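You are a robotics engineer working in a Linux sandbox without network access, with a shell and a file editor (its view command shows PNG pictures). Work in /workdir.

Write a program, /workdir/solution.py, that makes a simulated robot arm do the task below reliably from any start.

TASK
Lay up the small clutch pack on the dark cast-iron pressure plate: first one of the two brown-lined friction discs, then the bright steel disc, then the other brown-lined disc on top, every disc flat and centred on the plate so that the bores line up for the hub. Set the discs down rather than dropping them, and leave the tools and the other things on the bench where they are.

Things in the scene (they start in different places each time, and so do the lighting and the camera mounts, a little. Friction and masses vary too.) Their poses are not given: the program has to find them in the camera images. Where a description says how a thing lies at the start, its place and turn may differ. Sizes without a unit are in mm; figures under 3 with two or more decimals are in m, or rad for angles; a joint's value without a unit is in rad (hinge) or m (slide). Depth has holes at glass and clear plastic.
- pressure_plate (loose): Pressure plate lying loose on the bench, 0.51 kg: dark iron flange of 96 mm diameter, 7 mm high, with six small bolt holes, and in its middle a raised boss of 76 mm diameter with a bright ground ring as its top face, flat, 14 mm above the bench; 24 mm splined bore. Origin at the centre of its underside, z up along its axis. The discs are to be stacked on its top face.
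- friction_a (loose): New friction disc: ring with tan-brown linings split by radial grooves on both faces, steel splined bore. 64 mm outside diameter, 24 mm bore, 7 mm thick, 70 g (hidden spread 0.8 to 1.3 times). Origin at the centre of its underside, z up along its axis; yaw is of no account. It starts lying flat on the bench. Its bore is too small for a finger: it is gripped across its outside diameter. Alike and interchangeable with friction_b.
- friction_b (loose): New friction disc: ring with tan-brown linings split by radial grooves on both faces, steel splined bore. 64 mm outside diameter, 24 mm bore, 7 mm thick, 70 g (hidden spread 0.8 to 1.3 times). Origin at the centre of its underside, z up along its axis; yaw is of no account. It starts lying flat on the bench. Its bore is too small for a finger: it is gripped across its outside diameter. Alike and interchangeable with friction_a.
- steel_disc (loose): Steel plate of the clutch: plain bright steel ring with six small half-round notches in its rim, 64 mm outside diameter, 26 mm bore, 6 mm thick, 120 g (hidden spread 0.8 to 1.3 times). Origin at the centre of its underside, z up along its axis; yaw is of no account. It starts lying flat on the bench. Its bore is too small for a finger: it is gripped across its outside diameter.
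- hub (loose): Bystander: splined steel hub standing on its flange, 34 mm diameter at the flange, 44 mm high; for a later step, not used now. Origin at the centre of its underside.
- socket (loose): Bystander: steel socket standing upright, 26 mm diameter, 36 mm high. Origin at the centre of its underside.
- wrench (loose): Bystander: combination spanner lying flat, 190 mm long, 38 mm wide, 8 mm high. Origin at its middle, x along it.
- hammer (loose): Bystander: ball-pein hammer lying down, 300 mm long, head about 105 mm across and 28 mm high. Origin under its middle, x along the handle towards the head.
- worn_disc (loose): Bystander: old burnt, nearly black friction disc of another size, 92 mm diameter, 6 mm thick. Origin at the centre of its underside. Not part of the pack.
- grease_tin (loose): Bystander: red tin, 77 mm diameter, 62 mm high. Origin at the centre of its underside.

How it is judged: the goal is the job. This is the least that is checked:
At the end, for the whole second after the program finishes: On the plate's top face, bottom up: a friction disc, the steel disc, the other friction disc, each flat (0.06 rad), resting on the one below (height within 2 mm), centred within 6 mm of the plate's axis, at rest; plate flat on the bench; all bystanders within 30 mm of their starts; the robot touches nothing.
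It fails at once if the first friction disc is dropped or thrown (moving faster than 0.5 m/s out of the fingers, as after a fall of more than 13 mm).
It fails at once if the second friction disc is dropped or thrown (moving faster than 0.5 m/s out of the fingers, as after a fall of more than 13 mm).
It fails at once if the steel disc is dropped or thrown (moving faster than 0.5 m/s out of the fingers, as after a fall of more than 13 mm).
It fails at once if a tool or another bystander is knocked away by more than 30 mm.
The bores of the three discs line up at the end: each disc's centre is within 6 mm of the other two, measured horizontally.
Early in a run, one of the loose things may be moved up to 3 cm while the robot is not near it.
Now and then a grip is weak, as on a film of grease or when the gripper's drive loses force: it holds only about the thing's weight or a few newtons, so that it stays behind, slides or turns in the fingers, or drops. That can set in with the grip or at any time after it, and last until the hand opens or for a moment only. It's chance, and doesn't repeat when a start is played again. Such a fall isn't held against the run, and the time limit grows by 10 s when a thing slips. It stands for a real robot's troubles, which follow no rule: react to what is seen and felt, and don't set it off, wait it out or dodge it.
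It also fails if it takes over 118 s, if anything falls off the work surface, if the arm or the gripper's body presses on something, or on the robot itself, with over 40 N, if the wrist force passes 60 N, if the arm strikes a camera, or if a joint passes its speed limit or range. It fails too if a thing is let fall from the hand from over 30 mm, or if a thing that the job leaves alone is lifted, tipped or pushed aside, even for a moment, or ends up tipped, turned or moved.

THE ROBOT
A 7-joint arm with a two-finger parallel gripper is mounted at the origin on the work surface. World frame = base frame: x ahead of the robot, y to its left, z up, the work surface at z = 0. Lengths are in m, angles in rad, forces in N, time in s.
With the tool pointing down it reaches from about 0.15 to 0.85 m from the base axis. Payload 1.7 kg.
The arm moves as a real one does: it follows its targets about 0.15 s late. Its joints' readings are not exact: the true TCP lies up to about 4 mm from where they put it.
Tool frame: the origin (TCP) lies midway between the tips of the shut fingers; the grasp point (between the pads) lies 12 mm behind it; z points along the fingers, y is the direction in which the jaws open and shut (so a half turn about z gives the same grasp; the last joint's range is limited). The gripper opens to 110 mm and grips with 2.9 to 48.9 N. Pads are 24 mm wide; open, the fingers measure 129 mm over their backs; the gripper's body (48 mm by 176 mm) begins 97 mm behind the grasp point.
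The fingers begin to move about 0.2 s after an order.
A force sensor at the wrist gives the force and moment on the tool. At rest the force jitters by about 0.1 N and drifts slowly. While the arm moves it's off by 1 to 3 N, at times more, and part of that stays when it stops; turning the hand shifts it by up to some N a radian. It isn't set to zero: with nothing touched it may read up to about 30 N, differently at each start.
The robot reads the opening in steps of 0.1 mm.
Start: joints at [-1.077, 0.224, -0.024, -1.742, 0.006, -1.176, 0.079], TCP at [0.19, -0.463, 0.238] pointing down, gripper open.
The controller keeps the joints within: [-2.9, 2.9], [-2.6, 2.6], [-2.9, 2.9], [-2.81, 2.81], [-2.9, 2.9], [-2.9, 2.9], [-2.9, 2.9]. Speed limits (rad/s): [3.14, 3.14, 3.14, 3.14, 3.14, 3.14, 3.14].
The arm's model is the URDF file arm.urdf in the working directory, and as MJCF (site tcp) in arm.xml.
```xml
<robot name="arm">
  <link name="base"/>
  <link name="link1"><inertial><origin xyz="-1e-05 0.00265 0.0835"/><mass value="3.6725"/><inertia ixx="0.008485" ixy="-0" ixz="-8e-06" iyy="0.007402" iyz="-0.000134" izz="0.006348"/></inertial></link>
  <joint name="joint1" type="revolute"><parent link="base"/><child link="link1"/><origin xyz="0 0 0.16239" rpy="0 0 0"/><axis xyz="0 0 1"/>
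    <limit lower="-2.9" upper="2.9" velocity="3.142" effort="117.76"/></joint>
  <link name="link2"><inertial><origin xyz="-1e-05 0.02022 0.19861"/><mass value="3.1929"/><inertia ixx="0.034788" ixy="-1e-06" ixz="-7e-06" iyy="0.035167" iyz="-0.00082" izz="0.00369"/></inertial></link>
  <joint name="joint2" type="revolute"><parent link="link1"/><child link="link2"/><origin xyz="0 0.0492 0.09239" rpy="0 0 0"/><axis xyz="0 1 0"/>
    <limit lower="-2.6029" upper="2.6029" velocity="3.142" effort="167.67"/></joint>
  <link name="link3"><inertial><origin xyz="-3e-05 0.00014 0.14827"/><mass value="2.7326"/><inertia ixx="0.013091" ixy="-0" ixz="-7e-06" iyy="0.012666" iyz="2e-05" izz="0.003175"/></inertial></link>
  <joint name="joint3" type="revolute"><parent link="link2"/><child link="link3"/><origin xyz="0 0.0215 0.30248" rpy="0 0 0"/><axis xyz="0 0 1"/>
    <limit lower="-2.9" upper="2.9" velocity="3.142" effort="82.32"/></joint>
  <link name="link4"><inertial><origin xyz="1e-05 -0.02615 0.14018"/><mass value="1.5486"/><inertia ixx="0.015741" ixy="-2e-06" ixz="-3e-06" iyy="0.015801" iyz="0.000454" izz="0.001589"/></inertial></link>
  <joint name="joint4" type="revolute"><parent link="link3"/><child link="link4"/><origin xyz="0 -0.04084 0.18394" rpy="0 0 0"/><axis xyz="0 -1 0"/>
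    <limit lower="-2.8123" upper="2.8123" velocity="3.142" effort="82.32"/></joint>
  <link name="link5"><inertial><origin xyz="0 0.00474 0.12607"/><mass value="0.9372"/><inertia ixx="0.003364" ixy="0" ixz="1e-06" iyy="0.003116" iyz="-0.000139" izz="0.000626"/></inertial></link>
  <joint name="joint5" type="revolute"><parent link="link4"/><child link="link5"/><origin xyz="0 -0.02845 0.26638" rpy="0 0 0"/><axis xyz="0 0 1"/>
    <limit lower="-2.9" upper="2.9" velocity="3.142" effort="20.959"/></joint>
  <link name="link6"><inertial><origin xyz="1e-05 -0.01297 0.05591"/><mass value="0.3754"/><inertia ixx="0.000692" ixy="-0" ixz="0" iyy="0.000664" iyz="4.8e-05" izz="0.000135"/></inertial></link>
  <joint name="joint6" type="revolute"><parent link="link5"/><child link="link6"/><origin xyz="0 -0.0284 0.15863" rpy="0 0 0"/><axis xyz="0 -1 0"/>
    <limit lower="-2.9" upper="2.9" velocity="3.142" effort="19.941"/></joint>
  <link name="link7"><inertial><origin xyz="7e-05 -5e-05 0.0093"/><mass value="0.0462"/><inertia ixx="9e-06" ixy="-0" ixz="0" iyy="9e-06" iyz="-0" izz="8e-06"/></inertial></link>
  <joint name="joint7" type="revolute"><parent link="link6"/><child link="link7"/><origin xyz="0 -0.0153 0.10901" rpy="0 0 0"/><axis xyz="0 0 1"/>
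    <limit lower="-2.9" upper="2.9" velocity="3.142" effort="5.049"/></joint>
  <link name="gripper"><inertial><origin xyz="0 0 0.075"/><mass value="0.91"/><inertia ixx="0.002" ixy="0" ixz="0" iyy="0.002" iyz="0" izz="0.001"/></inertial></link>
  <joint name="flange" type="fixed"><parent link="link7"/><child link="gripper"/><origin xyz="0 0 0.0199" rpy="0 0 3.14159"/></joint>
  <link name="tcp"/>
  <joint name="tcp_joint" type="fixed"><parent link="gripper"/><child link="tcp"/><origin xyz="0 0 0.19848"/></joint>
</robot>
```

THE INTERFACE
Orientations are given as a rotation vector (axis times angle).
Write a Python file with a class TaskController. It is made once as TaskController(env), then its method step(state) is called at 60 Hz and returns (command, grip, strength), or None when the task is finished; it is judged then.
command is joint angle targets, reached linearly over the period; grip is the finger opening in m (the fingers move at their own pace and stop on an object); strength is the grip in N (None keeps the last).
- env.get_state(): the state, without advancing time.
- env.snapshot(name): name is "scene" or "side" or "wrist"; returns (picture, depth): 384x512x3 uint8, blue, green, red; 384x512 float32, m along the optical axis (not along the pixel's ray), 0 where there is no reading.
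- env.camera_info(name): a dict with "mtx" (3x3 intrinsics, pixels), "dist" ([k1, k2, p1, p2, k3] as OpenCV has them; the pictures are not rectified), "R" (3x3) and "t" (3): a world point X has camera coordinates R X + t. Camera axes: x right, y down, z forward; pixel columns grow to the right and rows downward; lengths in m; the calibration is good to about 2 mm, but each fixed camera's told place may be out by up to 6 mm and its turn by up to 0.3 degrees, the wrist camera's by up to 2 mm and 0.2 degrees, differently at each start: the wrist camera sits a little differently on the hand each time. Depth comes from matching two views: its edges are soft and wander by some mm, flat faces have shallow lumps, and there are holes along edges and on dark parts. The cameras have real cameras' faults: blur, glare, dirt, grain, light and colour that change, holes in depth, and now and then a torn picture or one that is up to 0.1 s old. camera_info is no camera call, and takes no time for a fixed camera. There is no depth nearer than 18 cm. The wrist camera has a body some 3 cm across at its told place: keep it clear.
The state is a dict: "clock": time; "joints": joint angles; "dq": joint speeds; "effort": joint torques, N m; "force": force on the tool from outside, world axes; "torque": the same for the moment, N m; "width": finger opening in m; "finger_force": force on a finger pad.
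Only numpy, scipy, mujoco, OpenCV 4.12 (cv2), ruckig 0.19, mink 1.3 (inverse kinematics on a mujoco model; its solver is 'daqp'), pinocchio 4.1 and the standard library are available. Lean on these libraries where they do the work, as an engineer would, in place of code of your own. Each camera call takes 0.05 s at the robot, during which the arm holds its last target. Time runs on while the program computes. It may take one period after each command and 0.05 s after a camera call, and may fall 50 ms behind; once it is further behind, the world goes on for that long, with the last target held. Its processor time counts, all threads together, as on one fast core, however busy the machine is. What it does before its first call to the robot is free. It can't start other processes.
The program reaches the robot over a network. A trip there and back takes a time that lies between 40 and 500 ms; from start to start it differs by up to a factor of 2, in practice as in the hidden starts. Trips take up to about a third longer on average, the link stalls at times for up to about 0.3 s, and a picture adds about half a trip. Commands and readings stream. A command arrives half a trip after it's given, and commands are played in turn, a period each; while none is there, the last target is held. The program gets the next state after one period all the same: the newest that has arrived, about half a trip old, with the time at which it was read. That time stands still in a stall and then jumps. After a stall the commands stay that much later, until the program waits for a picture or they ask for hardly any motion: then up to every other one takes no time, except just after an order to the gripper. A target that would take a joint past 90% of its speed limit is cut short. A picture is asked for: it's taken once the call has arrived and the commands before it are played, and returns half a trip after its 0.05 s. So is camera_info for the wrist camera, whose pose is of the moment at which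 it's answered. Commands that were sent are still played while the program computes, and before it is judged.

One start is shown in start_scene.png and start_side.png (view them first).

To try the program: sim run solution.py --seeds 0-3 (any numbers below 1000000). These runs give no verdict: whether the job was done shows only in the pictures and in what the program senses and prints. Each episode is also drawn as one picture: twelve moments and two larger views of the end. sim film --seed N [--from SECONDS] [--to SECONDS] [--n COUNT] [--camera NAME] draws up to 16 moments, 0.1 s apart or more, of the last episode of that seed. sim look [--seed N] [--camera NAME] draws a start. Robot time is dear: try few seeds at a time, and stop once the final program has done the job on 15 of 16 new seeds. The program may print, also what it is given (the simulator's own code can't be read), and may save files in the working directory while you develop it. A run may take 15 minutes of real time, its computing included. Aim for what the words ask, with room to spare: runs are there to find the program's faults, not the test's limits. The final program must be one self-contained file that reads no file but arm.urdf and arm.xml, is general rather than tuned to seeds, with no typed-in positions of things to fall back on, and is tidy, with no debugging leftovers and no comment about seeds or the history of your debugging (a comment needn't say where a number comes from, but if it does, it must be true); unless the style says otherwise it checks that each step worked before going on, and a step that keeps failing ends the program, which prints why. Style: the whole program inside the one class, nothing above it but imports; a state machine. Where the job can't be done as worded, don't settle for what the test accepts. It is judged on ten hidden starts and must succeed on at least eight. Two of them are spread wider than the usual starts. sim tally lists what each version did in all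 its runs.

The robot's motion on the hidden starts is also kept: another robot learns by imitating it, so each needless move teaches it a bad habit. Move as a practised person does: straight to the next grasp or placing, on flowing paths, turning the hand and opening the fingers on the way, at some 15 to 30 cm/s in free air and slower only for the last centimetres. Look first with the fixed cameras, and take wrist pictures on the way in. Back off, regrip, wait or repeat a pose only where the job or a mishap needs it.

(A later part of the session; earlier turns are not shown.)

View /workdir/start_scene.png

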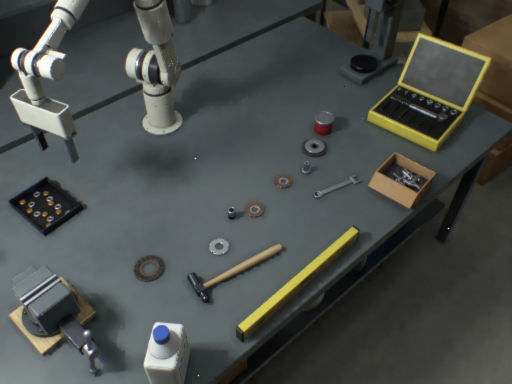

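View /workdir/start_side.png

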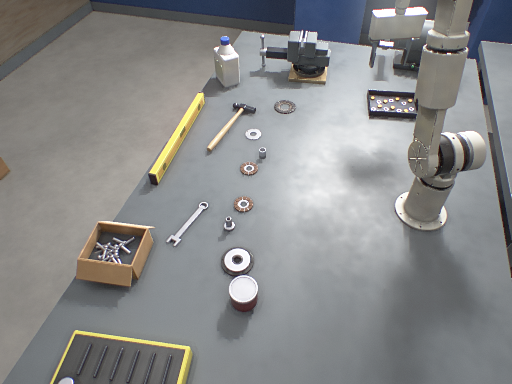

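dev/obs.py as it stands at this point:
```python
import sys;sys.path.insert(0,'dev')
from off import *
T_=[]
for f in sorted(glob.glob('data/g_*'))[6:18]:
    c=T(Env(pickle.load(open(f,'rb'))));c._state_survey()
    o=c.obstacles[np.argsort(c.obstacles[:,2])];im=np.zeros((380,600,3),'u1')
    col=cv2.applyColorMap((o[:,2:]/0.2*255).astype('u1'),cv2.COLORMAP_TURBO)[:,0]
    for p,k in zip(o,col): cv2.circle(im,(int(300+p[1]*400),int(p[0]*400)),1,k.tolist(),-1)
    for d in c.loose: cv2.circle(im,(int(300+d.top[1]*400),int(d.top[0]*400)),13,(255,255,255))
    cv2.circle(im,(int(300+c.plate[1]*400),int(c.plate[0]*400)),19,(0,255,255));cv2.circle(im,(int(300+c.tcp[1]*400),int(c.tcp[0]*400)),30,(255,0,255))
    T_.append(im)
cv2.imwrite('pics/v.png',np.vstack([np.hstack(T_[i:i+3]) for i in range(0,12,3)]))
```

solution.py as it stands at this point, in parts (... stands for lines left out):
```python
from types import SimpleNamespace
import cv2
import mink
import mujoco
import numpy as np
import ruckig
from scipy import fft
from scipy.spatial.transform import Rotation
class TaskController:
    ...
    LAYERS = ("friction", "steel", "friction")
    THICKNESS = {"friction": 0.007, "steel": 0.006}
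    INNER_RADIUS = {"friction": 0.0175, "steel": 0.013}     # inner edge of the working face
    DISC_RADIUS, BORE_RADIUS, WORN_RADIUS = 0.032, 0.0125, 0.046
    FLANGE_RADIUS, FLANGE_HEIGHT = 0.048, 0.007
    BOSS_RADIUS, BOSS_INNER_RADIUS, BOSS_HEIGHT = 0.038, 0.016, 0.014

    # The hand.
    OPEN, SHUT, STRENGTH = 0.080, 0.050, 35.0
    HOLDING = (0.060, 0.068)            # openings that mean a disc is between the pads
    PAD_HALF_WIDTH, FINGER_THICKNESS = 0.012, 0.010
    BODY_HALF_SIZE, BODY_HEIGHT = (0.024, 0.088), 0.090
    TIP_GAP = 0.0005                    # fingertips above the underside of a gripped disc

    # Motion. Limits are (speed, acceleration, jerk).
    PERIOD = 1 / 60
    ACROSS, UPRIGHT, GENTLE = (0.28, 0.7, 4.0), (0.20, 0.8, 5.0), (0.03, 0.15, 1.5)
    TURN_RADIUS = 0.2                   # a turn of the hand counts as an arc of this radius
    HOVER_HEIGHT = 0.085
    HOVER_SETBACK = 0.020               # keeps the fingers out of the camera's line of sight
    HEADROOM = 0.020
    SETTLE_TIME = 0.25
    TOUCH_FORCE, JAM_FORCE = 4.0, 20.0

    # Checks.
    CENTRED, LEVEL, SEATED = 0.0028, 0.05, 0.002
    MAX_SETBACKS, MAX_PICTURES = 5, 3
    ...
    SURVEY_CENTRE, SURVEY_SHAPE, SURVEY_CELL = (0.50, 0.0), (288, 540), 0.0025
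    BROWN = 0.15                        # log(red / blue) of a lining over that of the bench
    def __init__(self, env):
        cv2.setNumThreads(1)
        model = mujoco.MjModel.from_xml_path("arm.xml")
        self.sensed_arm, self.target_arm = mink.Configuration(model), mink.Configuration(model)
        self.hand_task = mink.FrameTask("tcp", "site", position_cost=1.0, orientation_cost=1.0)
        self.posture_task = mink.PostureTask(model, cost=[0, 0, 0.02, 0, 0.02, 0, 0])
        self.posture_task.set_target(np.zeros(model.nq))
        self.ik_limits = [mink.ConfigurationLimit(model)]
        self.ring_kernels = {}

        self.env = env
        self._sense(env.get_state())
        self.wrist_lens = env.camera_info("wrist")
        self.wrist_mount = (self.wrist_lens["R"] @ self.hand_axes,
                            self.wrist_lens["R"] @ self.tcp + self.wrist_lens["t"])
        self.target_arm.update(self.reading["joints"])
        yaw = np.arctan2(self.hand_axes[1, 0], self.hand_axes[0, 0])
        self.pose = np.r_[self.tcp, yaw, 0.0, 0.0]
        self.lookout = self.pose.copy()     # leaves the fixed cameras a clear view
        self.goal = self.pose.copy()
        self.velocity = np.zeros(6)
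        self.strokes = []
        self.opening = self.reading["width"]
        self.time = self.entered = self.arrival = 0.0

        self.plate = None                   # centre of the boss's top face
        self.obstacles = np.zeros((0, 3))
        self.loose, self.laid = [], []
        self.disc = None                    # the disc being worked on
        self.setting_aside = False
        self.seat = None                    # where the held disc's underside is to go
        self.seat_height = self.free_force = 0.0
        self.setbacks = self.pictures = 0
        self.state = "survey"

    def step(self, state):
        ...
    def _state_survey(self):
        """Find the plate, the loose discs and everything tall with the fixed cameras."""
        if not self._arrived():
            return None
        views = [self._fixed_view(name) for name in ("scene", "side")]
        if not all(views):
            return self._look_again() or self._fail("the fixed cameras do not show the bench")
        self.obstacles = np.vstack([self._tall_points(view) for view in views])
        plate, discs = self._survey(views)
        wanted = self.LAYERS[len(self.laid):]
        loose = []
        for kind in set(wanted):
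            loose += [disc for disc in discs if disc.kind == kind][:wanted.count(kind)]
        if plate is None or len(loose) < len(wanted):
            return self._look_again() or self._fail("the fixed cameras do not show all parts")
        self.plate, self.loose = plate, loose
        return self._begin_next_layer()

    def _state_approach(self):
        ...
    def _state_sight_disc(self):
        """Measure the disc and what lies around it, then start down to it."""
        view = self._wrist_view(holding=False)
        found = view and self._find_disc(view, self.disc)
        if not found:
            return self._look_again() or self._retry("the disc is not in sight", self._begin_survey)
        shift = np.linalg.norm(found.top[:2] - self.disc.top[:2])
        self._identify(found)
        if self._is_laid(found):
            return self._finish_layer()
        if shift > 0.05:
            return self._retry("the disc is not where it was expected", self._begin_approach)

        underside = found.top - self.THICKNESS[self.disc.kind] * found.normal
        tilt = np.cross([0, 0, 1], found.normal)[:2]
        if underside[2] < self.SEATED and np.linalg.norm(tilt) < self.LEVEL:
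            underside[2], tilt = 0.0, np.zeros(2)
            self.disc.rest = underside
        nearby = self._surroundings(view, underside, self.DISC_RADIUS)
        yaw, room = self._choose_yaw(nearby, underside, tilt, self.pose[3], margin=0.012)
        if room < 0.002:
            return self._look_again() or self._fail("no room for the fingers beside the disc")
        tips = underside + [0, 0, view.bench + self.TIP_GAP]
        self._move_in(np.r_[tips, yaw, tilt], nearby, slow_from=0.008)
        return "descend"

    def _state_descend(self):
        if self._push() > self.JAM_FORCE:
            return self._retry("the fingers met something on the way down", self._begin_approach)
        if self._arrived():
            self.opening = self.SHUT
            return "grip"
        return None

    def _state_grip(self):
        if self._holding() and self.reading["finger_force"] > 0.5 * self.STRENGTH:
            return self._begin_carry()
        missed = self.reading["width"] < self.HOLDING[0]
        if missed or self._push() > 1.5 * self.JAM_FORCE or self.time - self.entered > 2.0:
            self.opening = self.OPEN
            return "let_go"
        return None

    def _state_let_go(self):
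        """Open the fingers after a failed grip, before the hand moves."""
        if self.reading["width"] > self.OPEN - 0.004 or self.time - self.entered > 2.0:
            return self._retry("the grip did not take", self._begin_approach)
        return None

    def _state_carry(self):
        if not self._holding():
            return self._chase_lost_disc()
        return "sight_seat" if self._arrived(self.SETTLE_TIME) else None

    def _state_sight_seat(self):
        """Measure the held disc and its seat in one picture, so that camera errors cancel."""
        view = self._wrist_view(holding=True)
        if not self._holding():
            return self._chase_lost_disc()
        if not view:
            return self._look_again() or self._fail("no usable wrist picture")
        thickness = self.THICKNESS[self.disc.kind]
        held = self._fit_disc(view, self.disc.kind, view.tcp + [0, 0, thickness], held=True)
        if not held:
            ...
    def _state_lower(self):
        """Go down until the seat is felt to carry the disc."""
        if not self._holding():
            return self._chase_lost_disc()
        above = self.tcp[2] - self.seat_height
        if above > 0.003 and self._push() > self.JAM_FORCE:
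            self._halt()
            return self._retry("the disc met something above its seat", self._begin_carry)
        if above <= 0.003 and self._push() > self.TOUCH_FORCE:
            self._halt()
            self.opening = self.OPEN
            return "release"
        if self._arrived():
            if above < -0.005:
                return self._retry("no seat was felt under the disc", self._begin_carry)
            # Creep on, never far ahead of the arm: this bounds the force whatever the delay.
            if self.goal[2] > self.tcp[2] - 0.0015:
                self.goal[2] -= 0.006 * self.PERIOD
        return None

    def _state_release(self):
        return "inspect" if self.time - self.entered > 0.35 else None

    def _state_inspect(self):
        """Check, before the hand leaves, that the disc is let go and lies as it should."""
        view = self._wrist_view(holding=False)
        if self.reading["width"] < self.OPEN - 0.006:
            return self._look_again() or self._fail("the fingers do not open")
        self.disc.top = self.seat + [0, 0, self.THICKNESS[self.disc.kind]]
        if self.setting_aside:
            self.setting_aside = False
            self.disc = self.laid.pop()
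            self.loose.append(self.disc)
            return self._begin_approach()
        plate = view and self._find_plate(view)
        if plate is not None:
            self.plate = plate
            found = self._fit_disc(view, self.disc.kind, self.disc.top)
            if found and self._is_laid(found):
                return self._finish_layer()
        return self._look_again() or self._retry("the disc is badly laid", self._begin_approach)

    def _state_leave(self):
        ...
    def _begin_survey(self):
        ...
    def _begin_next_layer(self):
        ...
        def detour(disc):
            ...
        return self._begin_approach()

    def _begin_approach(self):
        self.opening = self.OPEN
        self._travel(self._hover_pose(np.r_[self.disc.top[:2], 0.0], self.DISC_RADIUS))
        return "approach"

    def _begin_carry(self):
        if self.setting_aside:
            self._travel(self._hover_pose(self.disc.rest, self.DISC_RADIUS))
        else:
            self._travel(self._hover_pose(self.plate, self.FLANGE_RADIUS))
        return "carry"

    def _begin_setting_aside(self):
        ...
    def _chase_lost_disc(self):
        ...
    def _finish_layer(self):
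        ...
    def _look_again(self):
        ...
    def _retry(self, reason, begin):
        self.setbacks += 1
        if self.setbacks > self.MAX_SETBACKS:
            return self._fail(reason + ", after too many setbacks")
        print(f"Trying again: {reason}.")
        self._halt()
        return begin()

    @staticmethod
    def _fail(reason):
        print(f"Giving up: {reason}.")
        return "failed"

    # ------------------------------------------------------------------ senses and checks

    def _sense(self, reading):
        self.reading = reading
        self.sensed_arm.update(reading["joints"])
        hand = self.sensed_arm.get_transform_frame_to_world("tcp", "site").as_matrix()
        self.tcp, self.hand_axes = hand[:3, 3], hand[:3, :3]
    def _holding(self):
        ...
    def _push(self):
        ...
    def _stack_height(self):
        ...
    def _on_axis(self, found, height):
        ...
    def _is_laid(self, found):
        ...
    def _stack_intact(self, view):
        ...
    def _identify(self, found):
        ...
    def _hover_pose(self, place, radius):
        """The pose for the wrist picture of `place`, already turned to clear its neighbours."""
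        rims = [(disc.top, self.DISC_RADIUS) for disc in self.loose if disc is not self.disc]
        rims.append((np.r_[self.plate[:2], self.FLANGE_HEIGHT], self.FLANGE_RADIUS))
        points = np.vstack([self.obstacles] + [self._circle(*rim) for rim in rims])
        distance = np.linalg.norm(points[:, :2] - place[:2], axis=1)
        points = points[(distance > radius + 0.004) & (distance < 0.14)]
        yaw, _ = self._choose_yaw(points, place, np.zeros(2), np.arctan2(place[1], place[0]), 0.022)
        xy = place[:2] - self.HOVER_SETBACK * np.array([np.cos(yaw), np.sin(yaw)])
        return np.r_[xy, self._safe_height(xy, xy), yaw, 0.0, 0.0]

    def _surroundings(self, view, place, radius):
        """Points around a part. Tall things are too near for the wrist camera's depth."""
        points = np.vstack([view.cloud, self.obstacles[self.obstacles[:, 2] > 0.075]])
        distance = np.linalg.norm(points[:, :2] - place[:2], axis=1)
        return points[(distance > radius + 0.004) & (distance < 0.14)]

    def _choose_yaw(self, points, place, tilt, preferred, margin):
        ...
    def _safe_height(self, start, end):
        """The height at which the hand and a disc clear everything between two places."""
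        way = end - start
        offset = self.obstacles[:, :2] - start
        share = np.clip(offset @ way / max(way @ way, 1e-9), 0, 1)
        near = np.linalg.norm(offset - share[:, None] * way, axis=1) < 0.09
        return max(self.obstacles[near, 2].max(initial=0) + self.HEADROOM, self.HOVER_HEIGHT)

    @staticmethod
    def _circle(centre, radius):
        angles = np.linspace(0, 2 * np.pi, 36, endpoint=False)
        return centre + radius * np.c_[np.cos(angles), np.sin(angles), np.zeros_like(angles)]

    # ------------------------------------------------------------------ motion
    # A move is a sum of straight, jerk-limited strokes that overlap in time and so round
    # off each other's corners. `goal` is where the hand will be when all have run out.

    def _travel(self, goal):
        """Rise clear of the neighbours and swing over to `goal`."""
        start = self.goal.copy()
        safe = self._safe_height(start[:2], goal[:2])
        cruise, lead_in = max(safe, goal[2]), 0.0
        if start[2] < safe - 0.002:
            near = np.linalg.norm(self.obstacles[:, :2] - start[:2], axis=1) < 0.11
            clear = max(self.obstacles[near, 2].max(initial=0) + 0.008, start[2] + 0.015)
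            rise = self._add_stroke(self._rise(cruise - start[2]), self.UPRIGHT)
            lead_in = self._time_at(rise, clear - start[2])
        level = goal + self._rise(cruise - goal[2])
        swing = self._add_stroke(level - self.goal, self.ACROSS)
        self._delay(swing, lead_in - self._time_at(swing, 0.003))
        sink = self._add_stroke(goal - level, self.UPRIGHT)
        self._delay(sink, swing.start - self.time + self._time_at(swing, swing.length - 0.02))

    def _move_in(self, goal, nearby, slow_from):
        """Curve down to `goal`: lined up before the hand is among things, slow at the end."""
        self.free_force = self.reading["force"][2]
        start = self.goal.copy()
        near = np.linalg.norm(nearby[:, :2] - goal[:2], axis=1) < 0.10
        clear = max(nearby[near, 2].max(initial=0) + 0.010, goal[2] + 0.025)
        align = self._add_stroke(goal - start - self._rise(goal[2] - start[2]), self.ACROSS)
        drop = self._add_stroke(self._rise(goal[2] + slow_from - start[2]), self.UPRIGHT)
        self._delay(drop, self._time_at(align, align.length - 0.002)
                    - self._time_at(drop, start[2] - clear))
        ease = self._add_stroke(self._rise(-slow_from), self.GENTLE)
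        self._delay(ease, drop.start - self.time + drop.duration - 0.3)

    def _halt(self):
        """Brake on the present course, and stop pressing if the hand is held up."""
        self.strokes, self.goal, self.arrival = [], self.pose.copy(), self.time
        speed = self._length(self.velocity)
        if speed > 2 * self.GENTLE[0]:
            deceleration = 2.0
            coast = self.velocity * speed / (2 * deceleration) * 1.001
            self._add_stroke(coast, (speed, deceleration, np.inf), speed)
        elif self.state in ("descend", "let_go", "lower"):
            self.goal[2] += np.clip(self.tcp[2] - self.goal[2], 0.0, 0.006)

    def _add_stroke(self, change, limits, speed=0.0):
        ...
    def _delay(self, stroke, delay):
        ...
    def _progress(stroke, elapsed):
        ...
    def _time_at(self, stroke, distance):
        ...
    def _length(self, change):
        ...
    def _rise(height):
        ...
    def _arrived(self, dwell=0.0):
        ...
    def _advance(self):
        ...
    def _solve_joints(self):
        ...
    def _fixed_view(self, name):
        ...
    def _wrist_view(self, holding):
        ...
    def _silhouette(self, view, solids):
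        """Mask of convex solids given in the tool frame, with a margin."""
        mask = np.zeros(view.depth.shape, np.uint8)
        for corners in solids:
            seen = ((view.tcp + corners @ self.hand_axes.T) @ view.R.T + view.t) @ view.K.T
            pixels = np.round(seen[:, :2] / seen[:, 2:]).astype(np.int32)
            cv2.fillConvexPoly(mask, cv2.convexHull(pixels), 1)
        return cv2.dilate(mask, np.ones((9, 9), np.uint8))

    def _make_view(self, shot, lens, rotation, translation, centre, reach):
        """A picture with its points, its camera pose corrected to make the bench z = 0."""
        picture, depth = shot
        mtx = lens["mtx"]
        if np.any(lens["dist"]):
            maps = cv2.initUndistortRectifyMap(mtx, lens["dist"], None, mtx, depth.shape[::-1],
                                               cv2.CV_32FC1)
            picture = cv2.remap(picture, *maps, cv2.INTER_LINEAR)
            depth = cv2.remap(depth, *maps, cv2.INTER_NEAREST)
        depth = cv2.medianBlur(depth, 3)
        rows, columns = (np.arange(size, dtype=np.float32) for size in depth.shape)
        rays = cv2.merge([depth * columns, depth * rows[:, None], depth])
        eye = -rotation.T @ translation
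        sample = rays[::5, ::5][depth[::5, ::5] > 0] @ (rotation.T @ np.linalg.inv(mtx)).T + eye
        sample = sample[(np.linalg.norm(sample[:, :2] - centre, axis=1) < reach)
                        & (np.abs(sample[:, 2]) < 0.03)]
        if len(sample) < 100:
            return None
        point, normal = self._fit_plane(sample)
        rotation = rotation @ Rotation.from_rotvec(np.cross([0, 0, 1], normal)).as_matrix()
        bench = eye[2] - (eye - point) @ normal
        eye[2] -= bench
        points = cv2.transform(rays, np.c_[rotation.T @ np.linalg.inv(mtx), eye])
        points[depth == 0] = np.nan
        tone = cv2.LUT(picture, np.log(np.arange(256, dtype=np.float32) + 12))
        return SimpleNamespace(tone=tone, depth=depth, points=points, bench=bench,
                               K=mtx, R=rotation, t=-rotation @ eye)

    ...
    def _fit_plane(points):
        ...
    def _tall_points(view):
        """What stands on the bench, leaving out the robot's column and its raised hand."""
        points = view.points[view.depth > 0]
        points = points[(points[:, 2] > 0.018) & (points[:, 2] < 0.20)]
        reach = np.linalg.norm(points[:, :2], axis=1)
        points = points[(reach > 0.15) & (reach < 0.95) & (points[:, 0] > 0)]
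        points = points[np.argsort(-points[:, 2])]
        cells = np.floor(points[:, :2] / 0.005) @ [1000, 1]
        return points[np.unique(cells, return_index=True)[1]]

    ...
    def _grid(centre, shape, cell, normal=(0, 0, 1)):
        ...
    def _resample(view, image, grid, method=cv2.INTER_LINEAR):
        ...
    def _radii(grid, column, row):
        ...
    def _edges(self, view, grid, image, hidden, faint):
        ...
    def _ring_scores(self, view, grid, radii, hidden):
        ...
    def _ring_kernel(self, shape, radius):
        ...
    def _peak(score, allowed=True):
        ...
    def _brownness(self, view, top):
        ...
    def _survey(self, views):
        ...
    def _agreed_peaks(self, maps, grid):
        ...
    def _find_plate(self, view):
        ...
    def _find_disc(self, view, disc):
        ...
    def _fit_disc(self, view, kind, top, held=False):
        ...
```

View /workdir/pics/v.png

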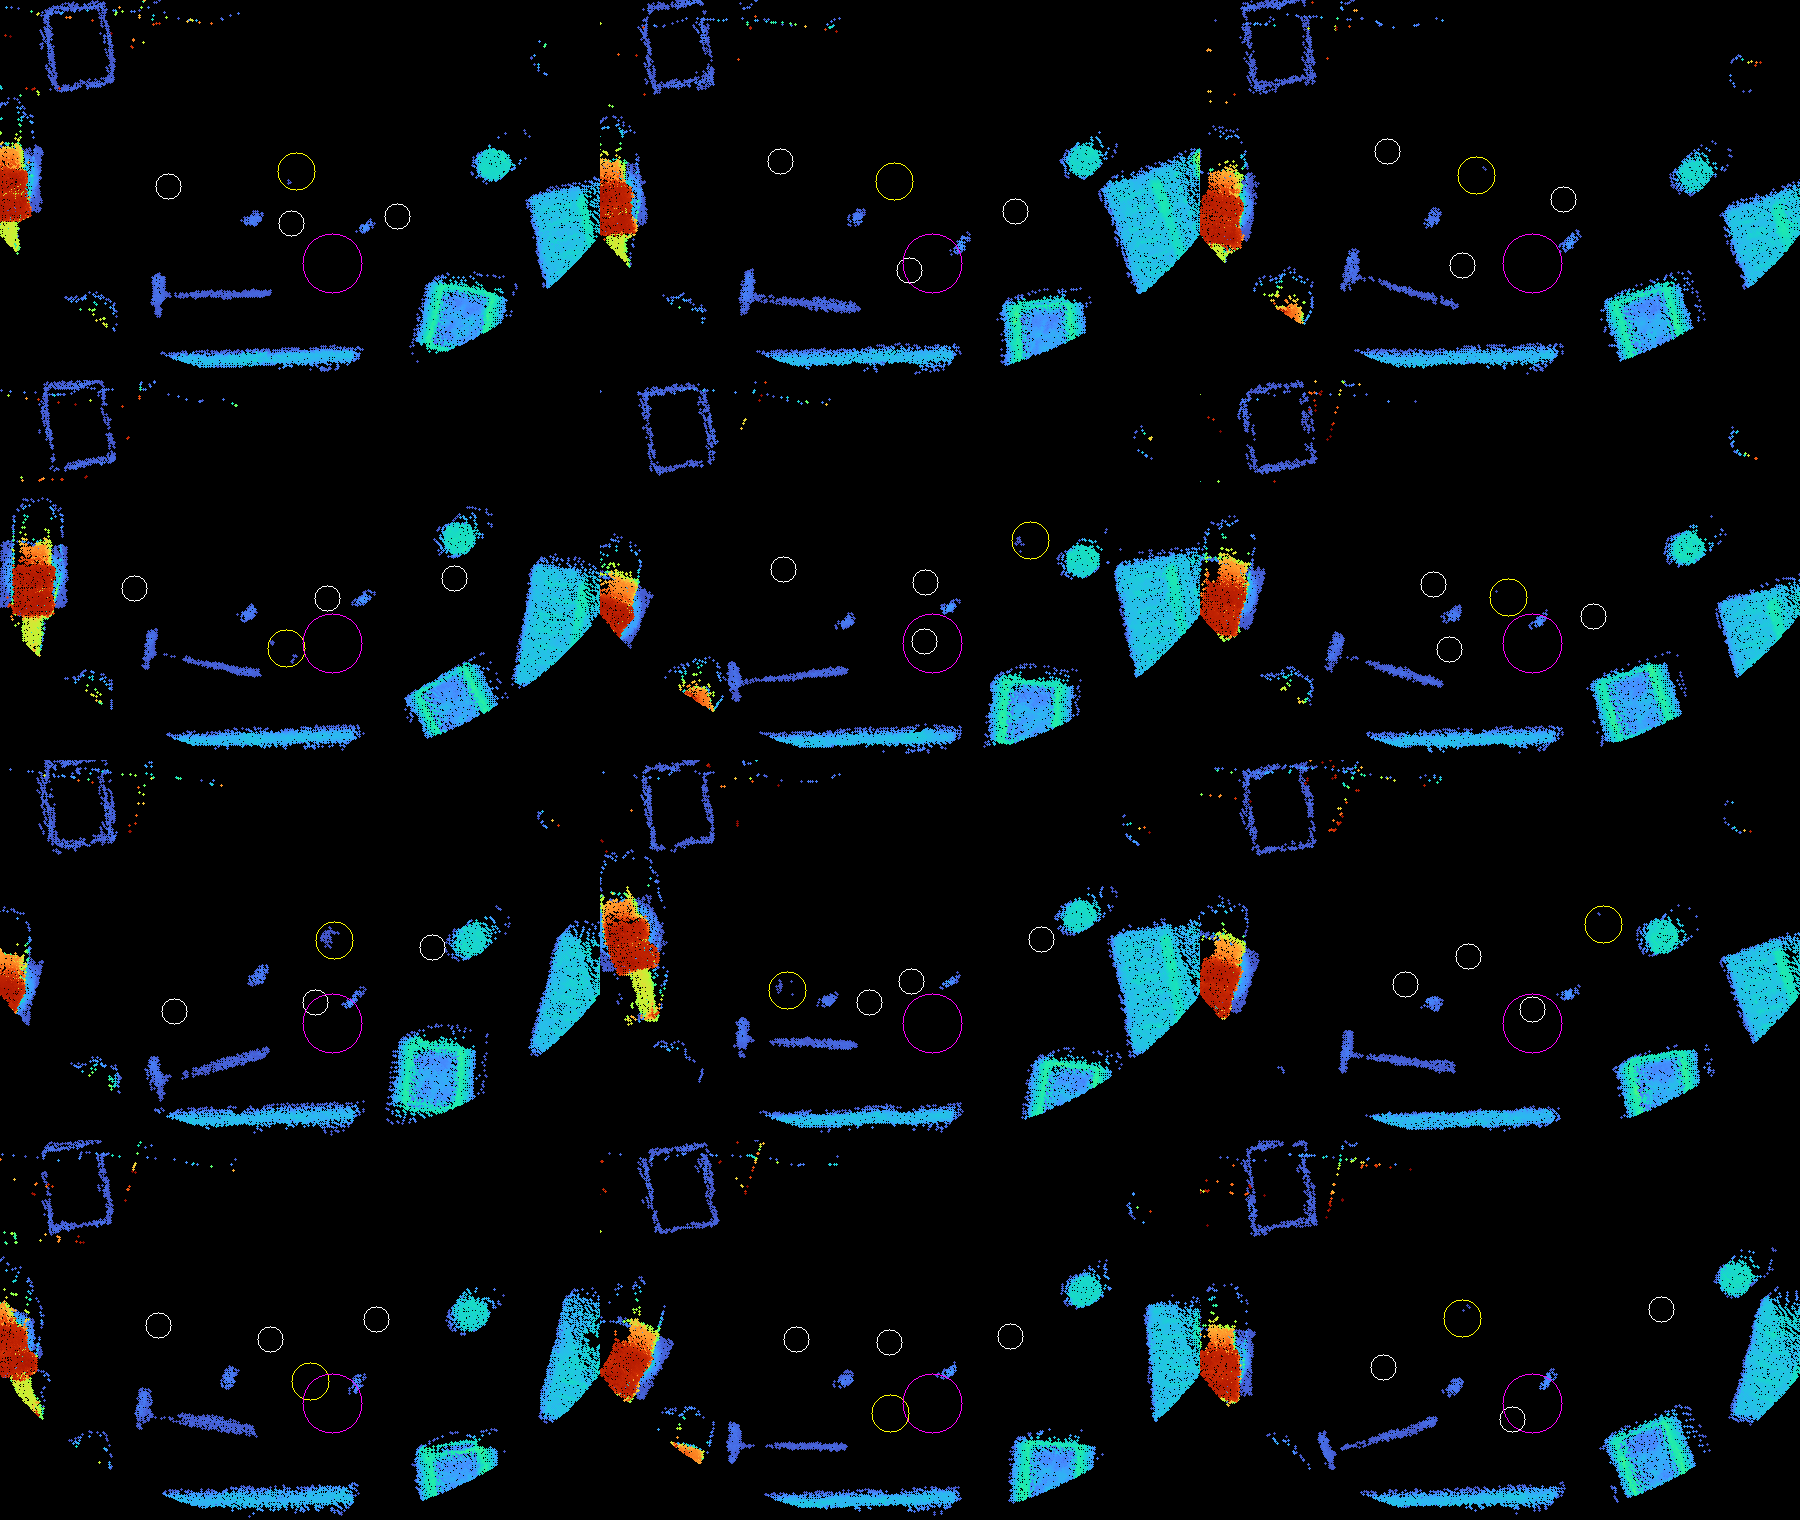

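```bash
cd /workdir; python3 - <<'E'
s=open('solution.py').read()
def rep(a,b,n=1):
    global s
    assert s.count(a)==n,(a,s.count(a)); s=s.replace(a,b)
rep('''        points = view.points[view.depth > 0]
        points = points[(points[:, 2] > 0.018) & (points[:, 2] < 0.20)]
''','''        height = view.points[..., 2]
        step = cv2.morphologyEx(view.depth, cv2.MORPH_GRADIENT, np.ones((3, 3), np.uint8))
        smeared = step > 0.1                # between an edge and what lies far behind it
        points = view.points[(height > 0.018) & (height < 0.20) & ~smeared]
''')
rep('''        self.plate, self.loose = plate, loose
''','''        self.plate, self.loose = plate, loose
        off_plate = np.linalg.norm(self.obstacles[:, :2] - plate[:2], axis=1) > self.FLANGE_RADIUS
        self.obstacles = self.obstacles[off_plate]
''')
rep("0.080, 0.050, 35.0","0.080, 0.050, 25.0")
rep("TIP_GAP = 0.0005 ","TIP_GAP = 0.0007 ")
rep('''    HOVER_SETBACK = 0.020               # keeps the fingers out of the camera's line of sight
''','''    HOVER_BACK = 0.020                  # keeps the fingers out of the camera's line of sight
    HOVER_SHORT = 0.030                 # the picture is taken this far short of the target
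''')
rep('''        xy = place[:2] - self.HOVER_SETBACK * np.array([np.cos(yaw), np.sin(yaw)])
''','''        ahead, aside = np.array([[np.cos(yaw), np.sin(yaw)], [-np.sin(yaw), np.cos(yaw)]])
        short = np.clip((place[:2] - self.goal[:2]) @ aside, -self.HOVER_SHORT, self.HOVER_SHORT)
        xy = place[:2] - self.HOVER_BACK * ahead - short * aside
''')
rep('''        """Points around a part. Tall things are too near for the wrist camera's depth."""
        points = np.vstack([view.cloud, self.obstacles[self.obstacles[:, 2] > 0.075]])
''','''        """Points around a part; where the wrist camera is blind, those of the fixed cameras."""
        known = self.obstacles[np.linalg.norm(self.obstacles[:, :2] - place[:2], axis=1) < 0.14]
        columns, rows = np.clip(self._project(view, known), 0, np.add(view.depth.shape[::-1], -1)).T
        blind = (view.hidden[rows, columns] > 0) | (view.depth[rows, columns] == 0)
        points = np.vstack([view.cloud, known[blind & (known[:, 2] > 0.025)]])
''')
rep('''            seen = ((view.tcp + corners @ self.hand_axes.T) @ view.R.T + view.t) @ view.K.T
            pixels = np.round(seen[:, :2] / seen[:, 2:]).astype(np.int32)
''','''            pixels = self._project(view, view.tcp + corners @ self.hand_axes.T)
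''')
rep('''    def _make_view(''','''    @staticmethod
    def _project(view, points):
        seen = (points @ view.R.T + view.t) @ view.K.T
        return np.round(seen[:, :2] / seen[:, 2:]).astype(np.int32)

    def _make_view(''')
rep('''            near = np.linalg.norm(self.obstacles[:, :2] - start[:2], axis=1) < 0.11
            clear = max(self.obstacles[near, 2].max(initial=0) + 0.008, start[2] + 0.015)
''','')
rep("self._time_at(rise, clear - start[2])","self._time_at(rise, self.clear_height - start[2])")
rep("        clear = max(nearby[near, 2].max(initial=0) + 0.010, goal[2] + 0.025)","        self.clear_height = max(nearby[near, 2].max(initial=0) + 0.010, goal[2] + 0.020)")
rep("start[2] - clear))","start[2] - self.clear_height))")
rep('''        self.seat_height = self.free_force = 0.0
''','''        self.seat_height = 0.0              # of the TCP, with the disc on its seat
        self.clear_height = 0.0             # of the TCP, above the last target's neighbours
        self.free_force = 0.0
''')
a=s.index('    def _state_grip');b=s.index('    def _state_carry')
s=s[:a]+'''    def _state_grip(self):
        if self.reading["width"] < self.HOLDING[1] or self.reading["finger_force"] > 2.0:
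            return "squeeze"
        if self.time - self.entered > 2.0:
            return self._retry("the fingers do not close", self._begin_letting_go)
        return None

    def _state_squeeze(self):
        """The fingers have met the disc: go on as soon as the grip is firm."""
        if self._holding() and self.reading["finger_force"] > 0.6 * self.STRENGTH:
            return self._begin_carry()
        if self.time - self.entered > 0.5:
            return self._retry("the grip did not take", self._begin_letting_go)
        return None

    def _state_let_go(self):
        """Open after a failed grip. If the disc was between the pads, close on it anew."""
        if self.reading["width"] < self.OPEN - 0.002:
            return self._fail("the fingers do not open") if self.time - self.entered > 2.5 else None
        if not self.disc_between_pads:
            return self._begin_approach()
        self.opening = self.SHUT
        return "grip"

'''+s[b:]
rep('''    def _begin_carry(self):
''','''    def _begin_letting_go(self):
        self.disc_between_pads, self.opening = self._holding(), self.OPEN
        return "let_go"

    def _begin_carry(self):
''')
rep("        self.setting_aside = False\n        self.seat = None","        self.disc_between_pads = self.setting_aside = False\n        self.seat = None")
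rep('("descend", "let_go", "lower")','("descend", "squeeze", "lower")')
rep('''        if above > 0.003 and self._push() > self.JAM_FORCE:
            self._halt()
            return self._retry("the disc met something above its seat", self._begin_carry)
        if above <= 0.003 and self._push() > self.TOUCH_FORCE:
''','''        if above > 0.008 and self._push() > self.JAM_FORCE:
            return self._retry("the disc met something above its seat", self._begin_carry)
        # A disc that has slid down in the fingers lands early; that takes a surer touch.
        if above <= 0.008 and self._push() > self.TOUCH_FORCE * (1 if above < 0.002 else 2):
''')
rep('''            self.disc.rest = underside
''','''            self.disc.rest = underside
        else:
            underside[2] += 0.001           # keeps the fingertips off what it lies on
''')
rep("self.time - self.entered > 0.35","self.time - self.entered > 0.3")
open('solution.py','w').write(s)
E
python3 dev/obs.py
python3 dev/mk.py "[(0,'carry',0.05),(1,'carry',1.0),(2,'carry',-0.15)]"; sim run dev/run.py --seeds 4-6
```

```text
seed 4: ran (46.58 s, 0.17 s of it while the program computed)
  peaks (forces smoothed over 0.04 s; joint_speed as a share of its limit): {'wrist_N': 14.35, 'joint_speed': 0.28}
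  printed:
    0.12 survey>approach w110.3 ff0 push -5.6 z 237.9 seat 0.0
       fit sight_disc friction  [ 0.4692 -0.2531  0.0068] tilt 0.002 bench -0.0016 q0.46 off 200.5
    5.54 squeeze>carry w63.3 ff25 push 4.4 z -0.2 seat 0.0
    INJECT (0, 'carry', 0.05) [ 0.4692 -0.2532 -0.0007 -0.4955  0.      0.    ]
    Trying again: the disc slipped from the fingers.
    6.43 carry>approach w58.7 ff0 push -1.4 z 42.0 seat 0.0
       fit sight_disc friction  [ 0.4683 -0.2514  0.0068] tilt 0.005 bench -0.0013 q0.46 off 198.8
    9.79 squeeze>carry w63.2 ff25 push 2.0 z -0.1 seat 0.0
       fit sight_seat friction held [0.     0.0004 0.0054] tilt 0.004 bench -0.0015 q0.43 
       plate [ 0.4678 -0.0492  0.014 ] q0.40
    13.31 lower>release w63.2 ff26 push 5.7 z 13.8 seat 14.0
       plate [ 0.4686 -0.0436  0.014 ] q0.42
       fit inspect friction  [ 0.4682 -0.044   0.0209] tilt 0.004 bench -0.0015 q0.45 off 0.5
    Layer 1 (friction disc) is in place.
    14.07 inspect>approach w79.9 ff3 push 6.0 z 13.8 seat 14.0
       fit sight_disc steel  [0.6907 0.0389 0.0061] tilt 0.002 bench -0.0018 q0.57 off 236.9
    17.93 squeeze>carry w63.2 ff26 push 3.8 z -0.2 seat 14.0
    INJECT (1, 'carry', 1.0) [ 0.5328  0.0054  0.085  -0.044   0.      0.    ]
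    Trying again: the disc slipped from the fingers.
    19.68 carry>approach w59.8 ff0 push 0.8 z 86.1 seat 14.0
       fit sight_disc steel  [0.4858 0.0247 0.0132] tilt 0.225 bench -0.0015 q0.47 off 70.4
       yaw sight_disc turn 0.87 room 0.0120
    23.12 squeeze>carry w63.0 ff26 push -0.5 z 7.8 seat 14.0
       fit sight_seat steel held [-0.0001  0.0001  0.0036] tilt 0.005 bench -0.0015 q0.42 
       plate [ 0.469  -0.0413  0.014 ] q0.39
       fit sight_seat friction  [ 0.4692 -0.0416  0.0208] tilt 0.002 bench -0.0015 q0.45 off 0.3
    26.67 lower>release w62.9 ff25 push 5.1 z 21.9 seat 21.8
       plate [ 0.4686 -0.0416  0.014 ] q0.37
       fit inspect steel  [ 0.4696 -0.0409  0.0271] tilt 0.002 bench -0.0016 q0.39 off 1.3
    Layer 2 (steel disc) is in place.
       yaw inspect turn 0.60 room 0.0216
    27.45 inspect>approach w79.9 ff0 push 1.7 z 21.8 seat 21.8
       fit sight_disc friction  [0.4241 0.3491 0.0067] tilt 0.008 bench -0.0016 q0.44 off 393.3
       yaw sight_disc turn 0.25 room 0.0120
    32.19 squeeze>carry w63.3 ff25 push 9.1 z -0.2 seat 21.8
    INJECT (2, 'carry', -0.15) [ 0.4512 -0.0078  0.085  -0.079   0.      0.    ]
    Trying again: the disc slipped from the fingers.
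       yaw sight_seat turn 0.20 room 0.0201
    35.23 sight_seat>approach w50.9 ff0 push 0.2 z 85.1 seat 21.8
       fit sight_disc friction  [ 0.4674 -0.0394  0.0271] tilt 0.002 bench -0.0013 q0.24 off 2.6
       fit sight_disc friction  [0.4046 0.0791 0.0068] tilt 0.004 bench -0.0013 q0.47 off 136.6
    Trying again: the disc is not where it was expected.
    36.68 sight_disc>approach w80.0 ff0 push 0.2 z 85.0 seat 21.8
       fit sight_disc friction  [0.4045 0.0796 0.0067] tilt 0.005 bench -0.0015 q0.44 off 137.2
    39.98 squeeze>carry w63.2 ff25 push 4.7 z -0.2 seat 21.8
       fit sight_seat friction held [0.0003 0.0005 0.0055] tilt 0.002 bench -0.0014 q0.44 
       plate [ 0.4697 -0.0416  0.014 ] q0.39
       fit sight_seat steel  [ 0.4684 -0.0399  0.0269] tilt 0.008 bench -0.0014 q0.40 off 2.2
    43.50 lower>release w63.2 ff25 push 5.2 z 26.8 seat 27.2
       plate [ 0.4692 -0.0416  0.014 ] q0.28
       fit inspect friction  [ 0.4699 -0.0417  0.0339] tilt 0.001 bench -0.0015 q0.35 off 0.7
    Layer 3 (friction disc) is in place.
    44.27 inspect>leave w79.9 ff0 push 0.7 z 26.6 seat 27.2
    The clutch pack is laid up.
    tag 1.98343
seed 5: ran (49.98 s, 0.09 s of it while the program computed)
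  peaks (forces smoothed over 0.04 s; joint_speed as a share of its limit): {'wrist_N': 9.95, 'joint_speed': 0.41}
  printed:
    0.17 survey>approach w110.3 ff0 push -3.7 z 237.9 seat 0.0
       fit sight_disc friction  [ 0.3862 -0.3038  0.0068] tilt 0.002 bench -0.0003 q0.46 off 322.6
       yaw squeeze turn 0.00 room 0.0184
    5.54 squeeze>carry w63.2 ff26 push 1.0 z 0.7 seat 0.0
    INJECT (0, 'carry', 0.05) [ 0.3862 -0.3038  0.0006 -0.6671  0.      0.    ]
    Trying again: the disc slipped from the fingers.
    6.45 carry>approach w59.8 ff0 push -0.7 z 40.9 seat 0.0
       fit sight_disc friction  [ 0.385  -0.3023  0.0068] tilt 0.004 bench -0.0001 q0.47 off 322.1
       yaw squeeze turn 0.00 room 0.0184
    10.09 squeeze>carry w63.2 ff26 push 1.0 z 0.9 seat 0.0
       fit sight_seat friction held [ 0.0005 -0.0001  0.0056] tilt 0.002 bench -0.0002 q0.49 
       plate [ 0.5956 -0.0531  0.014 ] q0.45
       yaw sight_seat turn 0.00 room 0.0113
    14.74 lower>release w63.0 ff25 push 4.7 z 14.9 seat 15.2
       plate [ 0.5956 -0.0534  0.014 ] q0.40
       fit inspect friction  [ 0.5954 -0.0527  0.0209] tilt 0.002 bench -0.0005 q0.37 off 0.7
    Layer 1 (friction disc) is in place.
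    15.62 inspect>approach w79.9 ff0 push 0.6 z 14.6 seat 15.2
       fit sight_disc steel  [0.5716 0.2388 0.0061] tilt 0.003 bench -0.0004 q0.51 off 293.3
       yaw squeeze turn 0.40 room 0.0220
    19.98 squeeze>carry w62.9 ff25 push 1.0 z 0.7 seat 15.2
    INJECT (1, 'carry', 1.0) [0.569  0.0727 0.085  0.3424 0.     0.    ]
    Trying again: the disc slipped from the fingers.
       yaw carry turn 0.50 room 0.0204
    21.87 carry>approach w56.4 ff0 push 0.2 z 86.8 seat 15.2
       fit sight_disc steel  [0.5696 0.0229 0.006 ] tilt 0.001 bench 0.0001 q0.51 off 80.6
       yaw sight_disc turn 0.96 room 0.0120
       yaw squeeze turn 0.40 room 0.0220
    25.89 squeeze>carry w63.0 ff26 push 0.0 z 1.0 seat 15.2
       fit sight_seat steel held [0.0012 0.0002 0.0046] tilt 0.001 bench -0.0003 q0.28 
       plate [ 0.5954 -0.0538  0.014 ] q0.35
       fit sight_seat friction  [ 0.5955 -0.0529  0.0207] tilt 0.004 bench -0.0003 q0.44 off 0.9
    30.26 lower>release w62.8 ff25 push 4.2 z 22.0 seat 22.2
       plate [ 0.5951 -0.0536  0.014 ] q0.32
       fit inspect steel  [ 0.5956 -0.0534  0.027 ] tilt 0.003 bench -0.0005 q0.38 off 0.5
    Layer 2 (steel disc) is in place.
    31.18 inspect>approach w79.9 ff0 push 1.5 z 21.7 seat 22.2
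       fit sight_disc friction  [0.6326 0.0907 0.0068] tilt 0.003 bench -0.0006 q0.47 off 149.0
       yaw squeeze turn 0.40 room 0.0220
    35.12 squeeze>carry w63.0 ff25 push 0.7 z 0.4 seat 22.2
    INJECT (2, 'carry', -0.15) [ 0.5677 -0.0296  0.085   0.3081  0.      0.    ]
    Trying again: the disc slipped from the fingers.
       yaw sight_seat turn 0.60 room 0.0196
    37.37 sight_seat>approach w50.4 ff0 push -0.1 z 85.1 seat 22.2
       fit sight_disc friction  [ 0.5939 -0.053   0.0269] tilt 0.003 bench -0.0000 q0.24 off 1.3
       fit sight_disc friction  [ 0.5939 -0.0531  0.0269] tilt 0.003 bench -0.0000 q0.24 off 1.3
       fit sight_disc friction  [0.4878 0.0323 0.0068] tilt 0.001 bench -0.0000 q0.43 off 137.4
    Trying again: the disc is not where it was expected.
    38.92 sight_disc>approach w80.0 ff0 push 0.1 z 85.0 seat 22.2
       fit sight_disc friction  [0.4876 0.032  0.0067] tilt 0.004 bench -0.0003 q0.47 off 137.3
       yaw squeeze turn 0.40 room 0.0220
    42.65 squeeze>carry w63.2 ff26 push 0.9 z 0.7 seat 22.2
       fit sight_seat friction held [0.0004 0.0002 0.0057] tilt 0.002 bench -0.0003 q0.48 
       plate [ 0.596  -0.0533  0.014 ] q0.38
       fit sight_seat steel  [ 0.5949 -0.0535  0.027 ] tilt 0.002 bench -0.0003 q0.47 off 1.1
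    46.70 lower>release w63.0 ff25 push 4.6 z 27.7 seat 28.0
       plate [ 0.5952 -0.0535  0.014 ] q0.28
       fit inspect friction  [ 0.5964 -0.0532  0.0339] tilt 0.001 bench -0.0004 q0.33 off 1.2
    Layer 3 (friction disc) is in place.
    47.61 inspect>leave w79.9 ff0 push 0.9 z 27.3 seat 28.0
    The clutch pack is laid up.
    tag 1.97671
seed 6: ran (58.03 s, 0.22 s of it while the program computed)
  peaks (forces smoothed over 0.04 s; joint_speed as a share of its limit): {'wrist_N': 8.78, 'joint_speed': 0.45}
  printed:
    0.20 survey>approach w110.3 ff0 push 2.2 z 237.9 seat 0.0
       fit sight_disc friction  [ 0.5808 -0.2798  0.0067] tilt 0.006 bench 0.0014 q0.41 off 613.0
    6.41 squeeze>carry w62.8 ff25 push 0.7 z 2.5 seat 0.0
    INJECT (0, 'carry', 0.05) [ 0.5808 -0.2798  0.0024 -0.4613  0.      0.    ]
    Trying again: the disc slipped from the fingers.
    7.38 carry>approach w57.5 ff0 push 0.3 z 45.3 seat 0.0
       fit sight_disc friction  [ 0.5622 -0.2885  0.0067] tilt 0.003 bench 0.0017 q0.47 off 621.8
    11.22 squeeze>carry w62.9 ff26 push 0.6 z 2.7 seat 0.0
       fit sight_seat friction held [0.0002 0.     0.0057] tilt 0.001 bench 0.0016 q0.48 
       plate [0.5762 0.3401 0.014 ] q0.40
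    17.05 lower>release w62.7 ff25 push 4.3 z 16.7 seat 16.9
       plate [0.5762 0.3396 0.014 ] q0.39
       fit inspect friction  [0.5761 0.3402 0.0208] tilt 0.002 bench 0.0015 q0.40 off 0.6
    Layer 1 (friction disc) is in place.
    18.06 inspect>approach w79.9 ff0 push 0.4 z 16.2 seat 16.9
       fit sight_disc steel  [0.6526 0.0261 0.0061] tilt 0.006 bench 0.0016 q0.57 off 322.7
    22.62 squeeze>carry w62.8 ff23 push 0.4 z 2.6 seat 16.9
    INJECT (1, 'carry', 1.0) [0.6073 0.1864 0.085  0.3215 0.     0.    ]
    Trying again: the disc slipped from the fingers.
       yaw carry turn -0.30 room 0.0151
    24.55 carry>approach w58.7 ff0 push 0.4 z 88.1 seat 16.9
       fit sight_disc steel  [0.5931 0.2356 0.006 ] tilt 0.003 bench 0.0020 q0.57 off 105.4
       yaw sight_disc turn -0.56 room 0.0106
    28.66 squeeze>carry w62.4 ff25 push 0.8 z 3.0 seat 16.9
    Trying again: the disc slipped from the fingers.
       yaw carry turn 0.60 room 0.0217
    29.36 carry>approach w58.3 ff0 push 0.0 z 5.5 seat 16.9
       fit sight_disc steel  [0.5922 0.2356 0.006 ] tilt 0.005 bench 0.0016 q0.55 off 105.3
       yaw sight_disc turn -0.20 room 0.0089
    33.66 squeeze>carry w62.5 ff25 push 0.9 z 2.6 seat 16.9
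       fit sight_seat steel held [-0.0001 -0.0001  0.0049] tilt 0.002 bench 0.0012 q0.43 
       plate [0.5762 0.34   0.014 ] q0.35
       fit sight_seat friction  [0.5762 0.3406 0.0208] tilt 0.004 bench 0.0012 q0.43 off 0.6
    37.25 lower>release w62.4 ff25 push 4.5 z 23.6 seat 23.3
       plate [0.5762 0.3393 0.014 ] q0.31
       fit inspect steel  [0.5767 0.3404 0.027 ] tilt 0.001 bench 0.0015 q0.40 off 1.3
    Layer 2 (steel disc) is in place.
    38.23 inspect>approach w80.0 ff0 push 1.1 z 23.2 seat 23.3
       fit sight_disc friction  [0.5572 0.0941 0.0067] tilt 0.001 bench 0.0016 q0.40 off 245.9
    42.67 squeeze>carry w62.9 ff26 push 0.6 z 2.5 seat 23.3
    INJECT (2, 'carry', -0.15) [0.574  0.3011 0.085  0.5283 0.     0.    ]
    Trying again: the disc slipped from the fingers.
       yaw sight_seat turn -0.20 room 0.0196
    45.38 sight_seat>approach w50.2 ff0 push -0.0 z 85.1 seat 23.3
       fit sight_disc friction  [0.5777 0.2422 0.0067] tilt 0.005 bench 0.0019 q0.45 off 97.1
    Trying again: the disc is not where it was expected.
       yaw sight_disc turn 0.60 room 0.0208
    47.02 sight_disc>approach w80.0 ff0 push -0.2 z 84.9 seat 23.3
       fit sight_disc friction  [0.5774 0.2419 0.0068] tilt 0.003 bench 0.0017 q0.42 off 97.3
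       yaw sight_disc turn -0.10 room 0.0120
    51.00 squeeze>carry w62.9 ff26 push 0.9 z 2.7 seat 23.3
       fit sight_seat friction held [0.0008 0.0004 0.0056] tilt 0.003 bench 0.0011 q0.48 
       plate [0.5763 0.3397 0.014 ] q0.31
       fit sight_seat steel  [0.5759 0.3406 0.027 ] tilt 0.002 bench 0.0011 q0.43 off 1.0
    54.62 lower>release w62.7 ff25 push 4.6 z 29.7 seat 29.5
       plate [0.5764 0.3395 0.014 ] q0.25
       fit inspect friction  [0.5765 0.3395 0.0338] tilt 0.005 bench 0.0015 q0.31 off 0.1
    Layer 3 (friction disc) is in place.
    55.61 inspect>leave w80.0 ff0 push 0.9 z 29.3 seat 29.5
    The clutch pack is laid up.
    tag 1.97509
seed 4 drawn, picture: /workdir/pics/film_38_4.png
seed 5 drawn, picture: /workdir/pics/film_38_5.png
seed 6 drawn, picture: /workdir/pics/film_38_6.png
3 run
```

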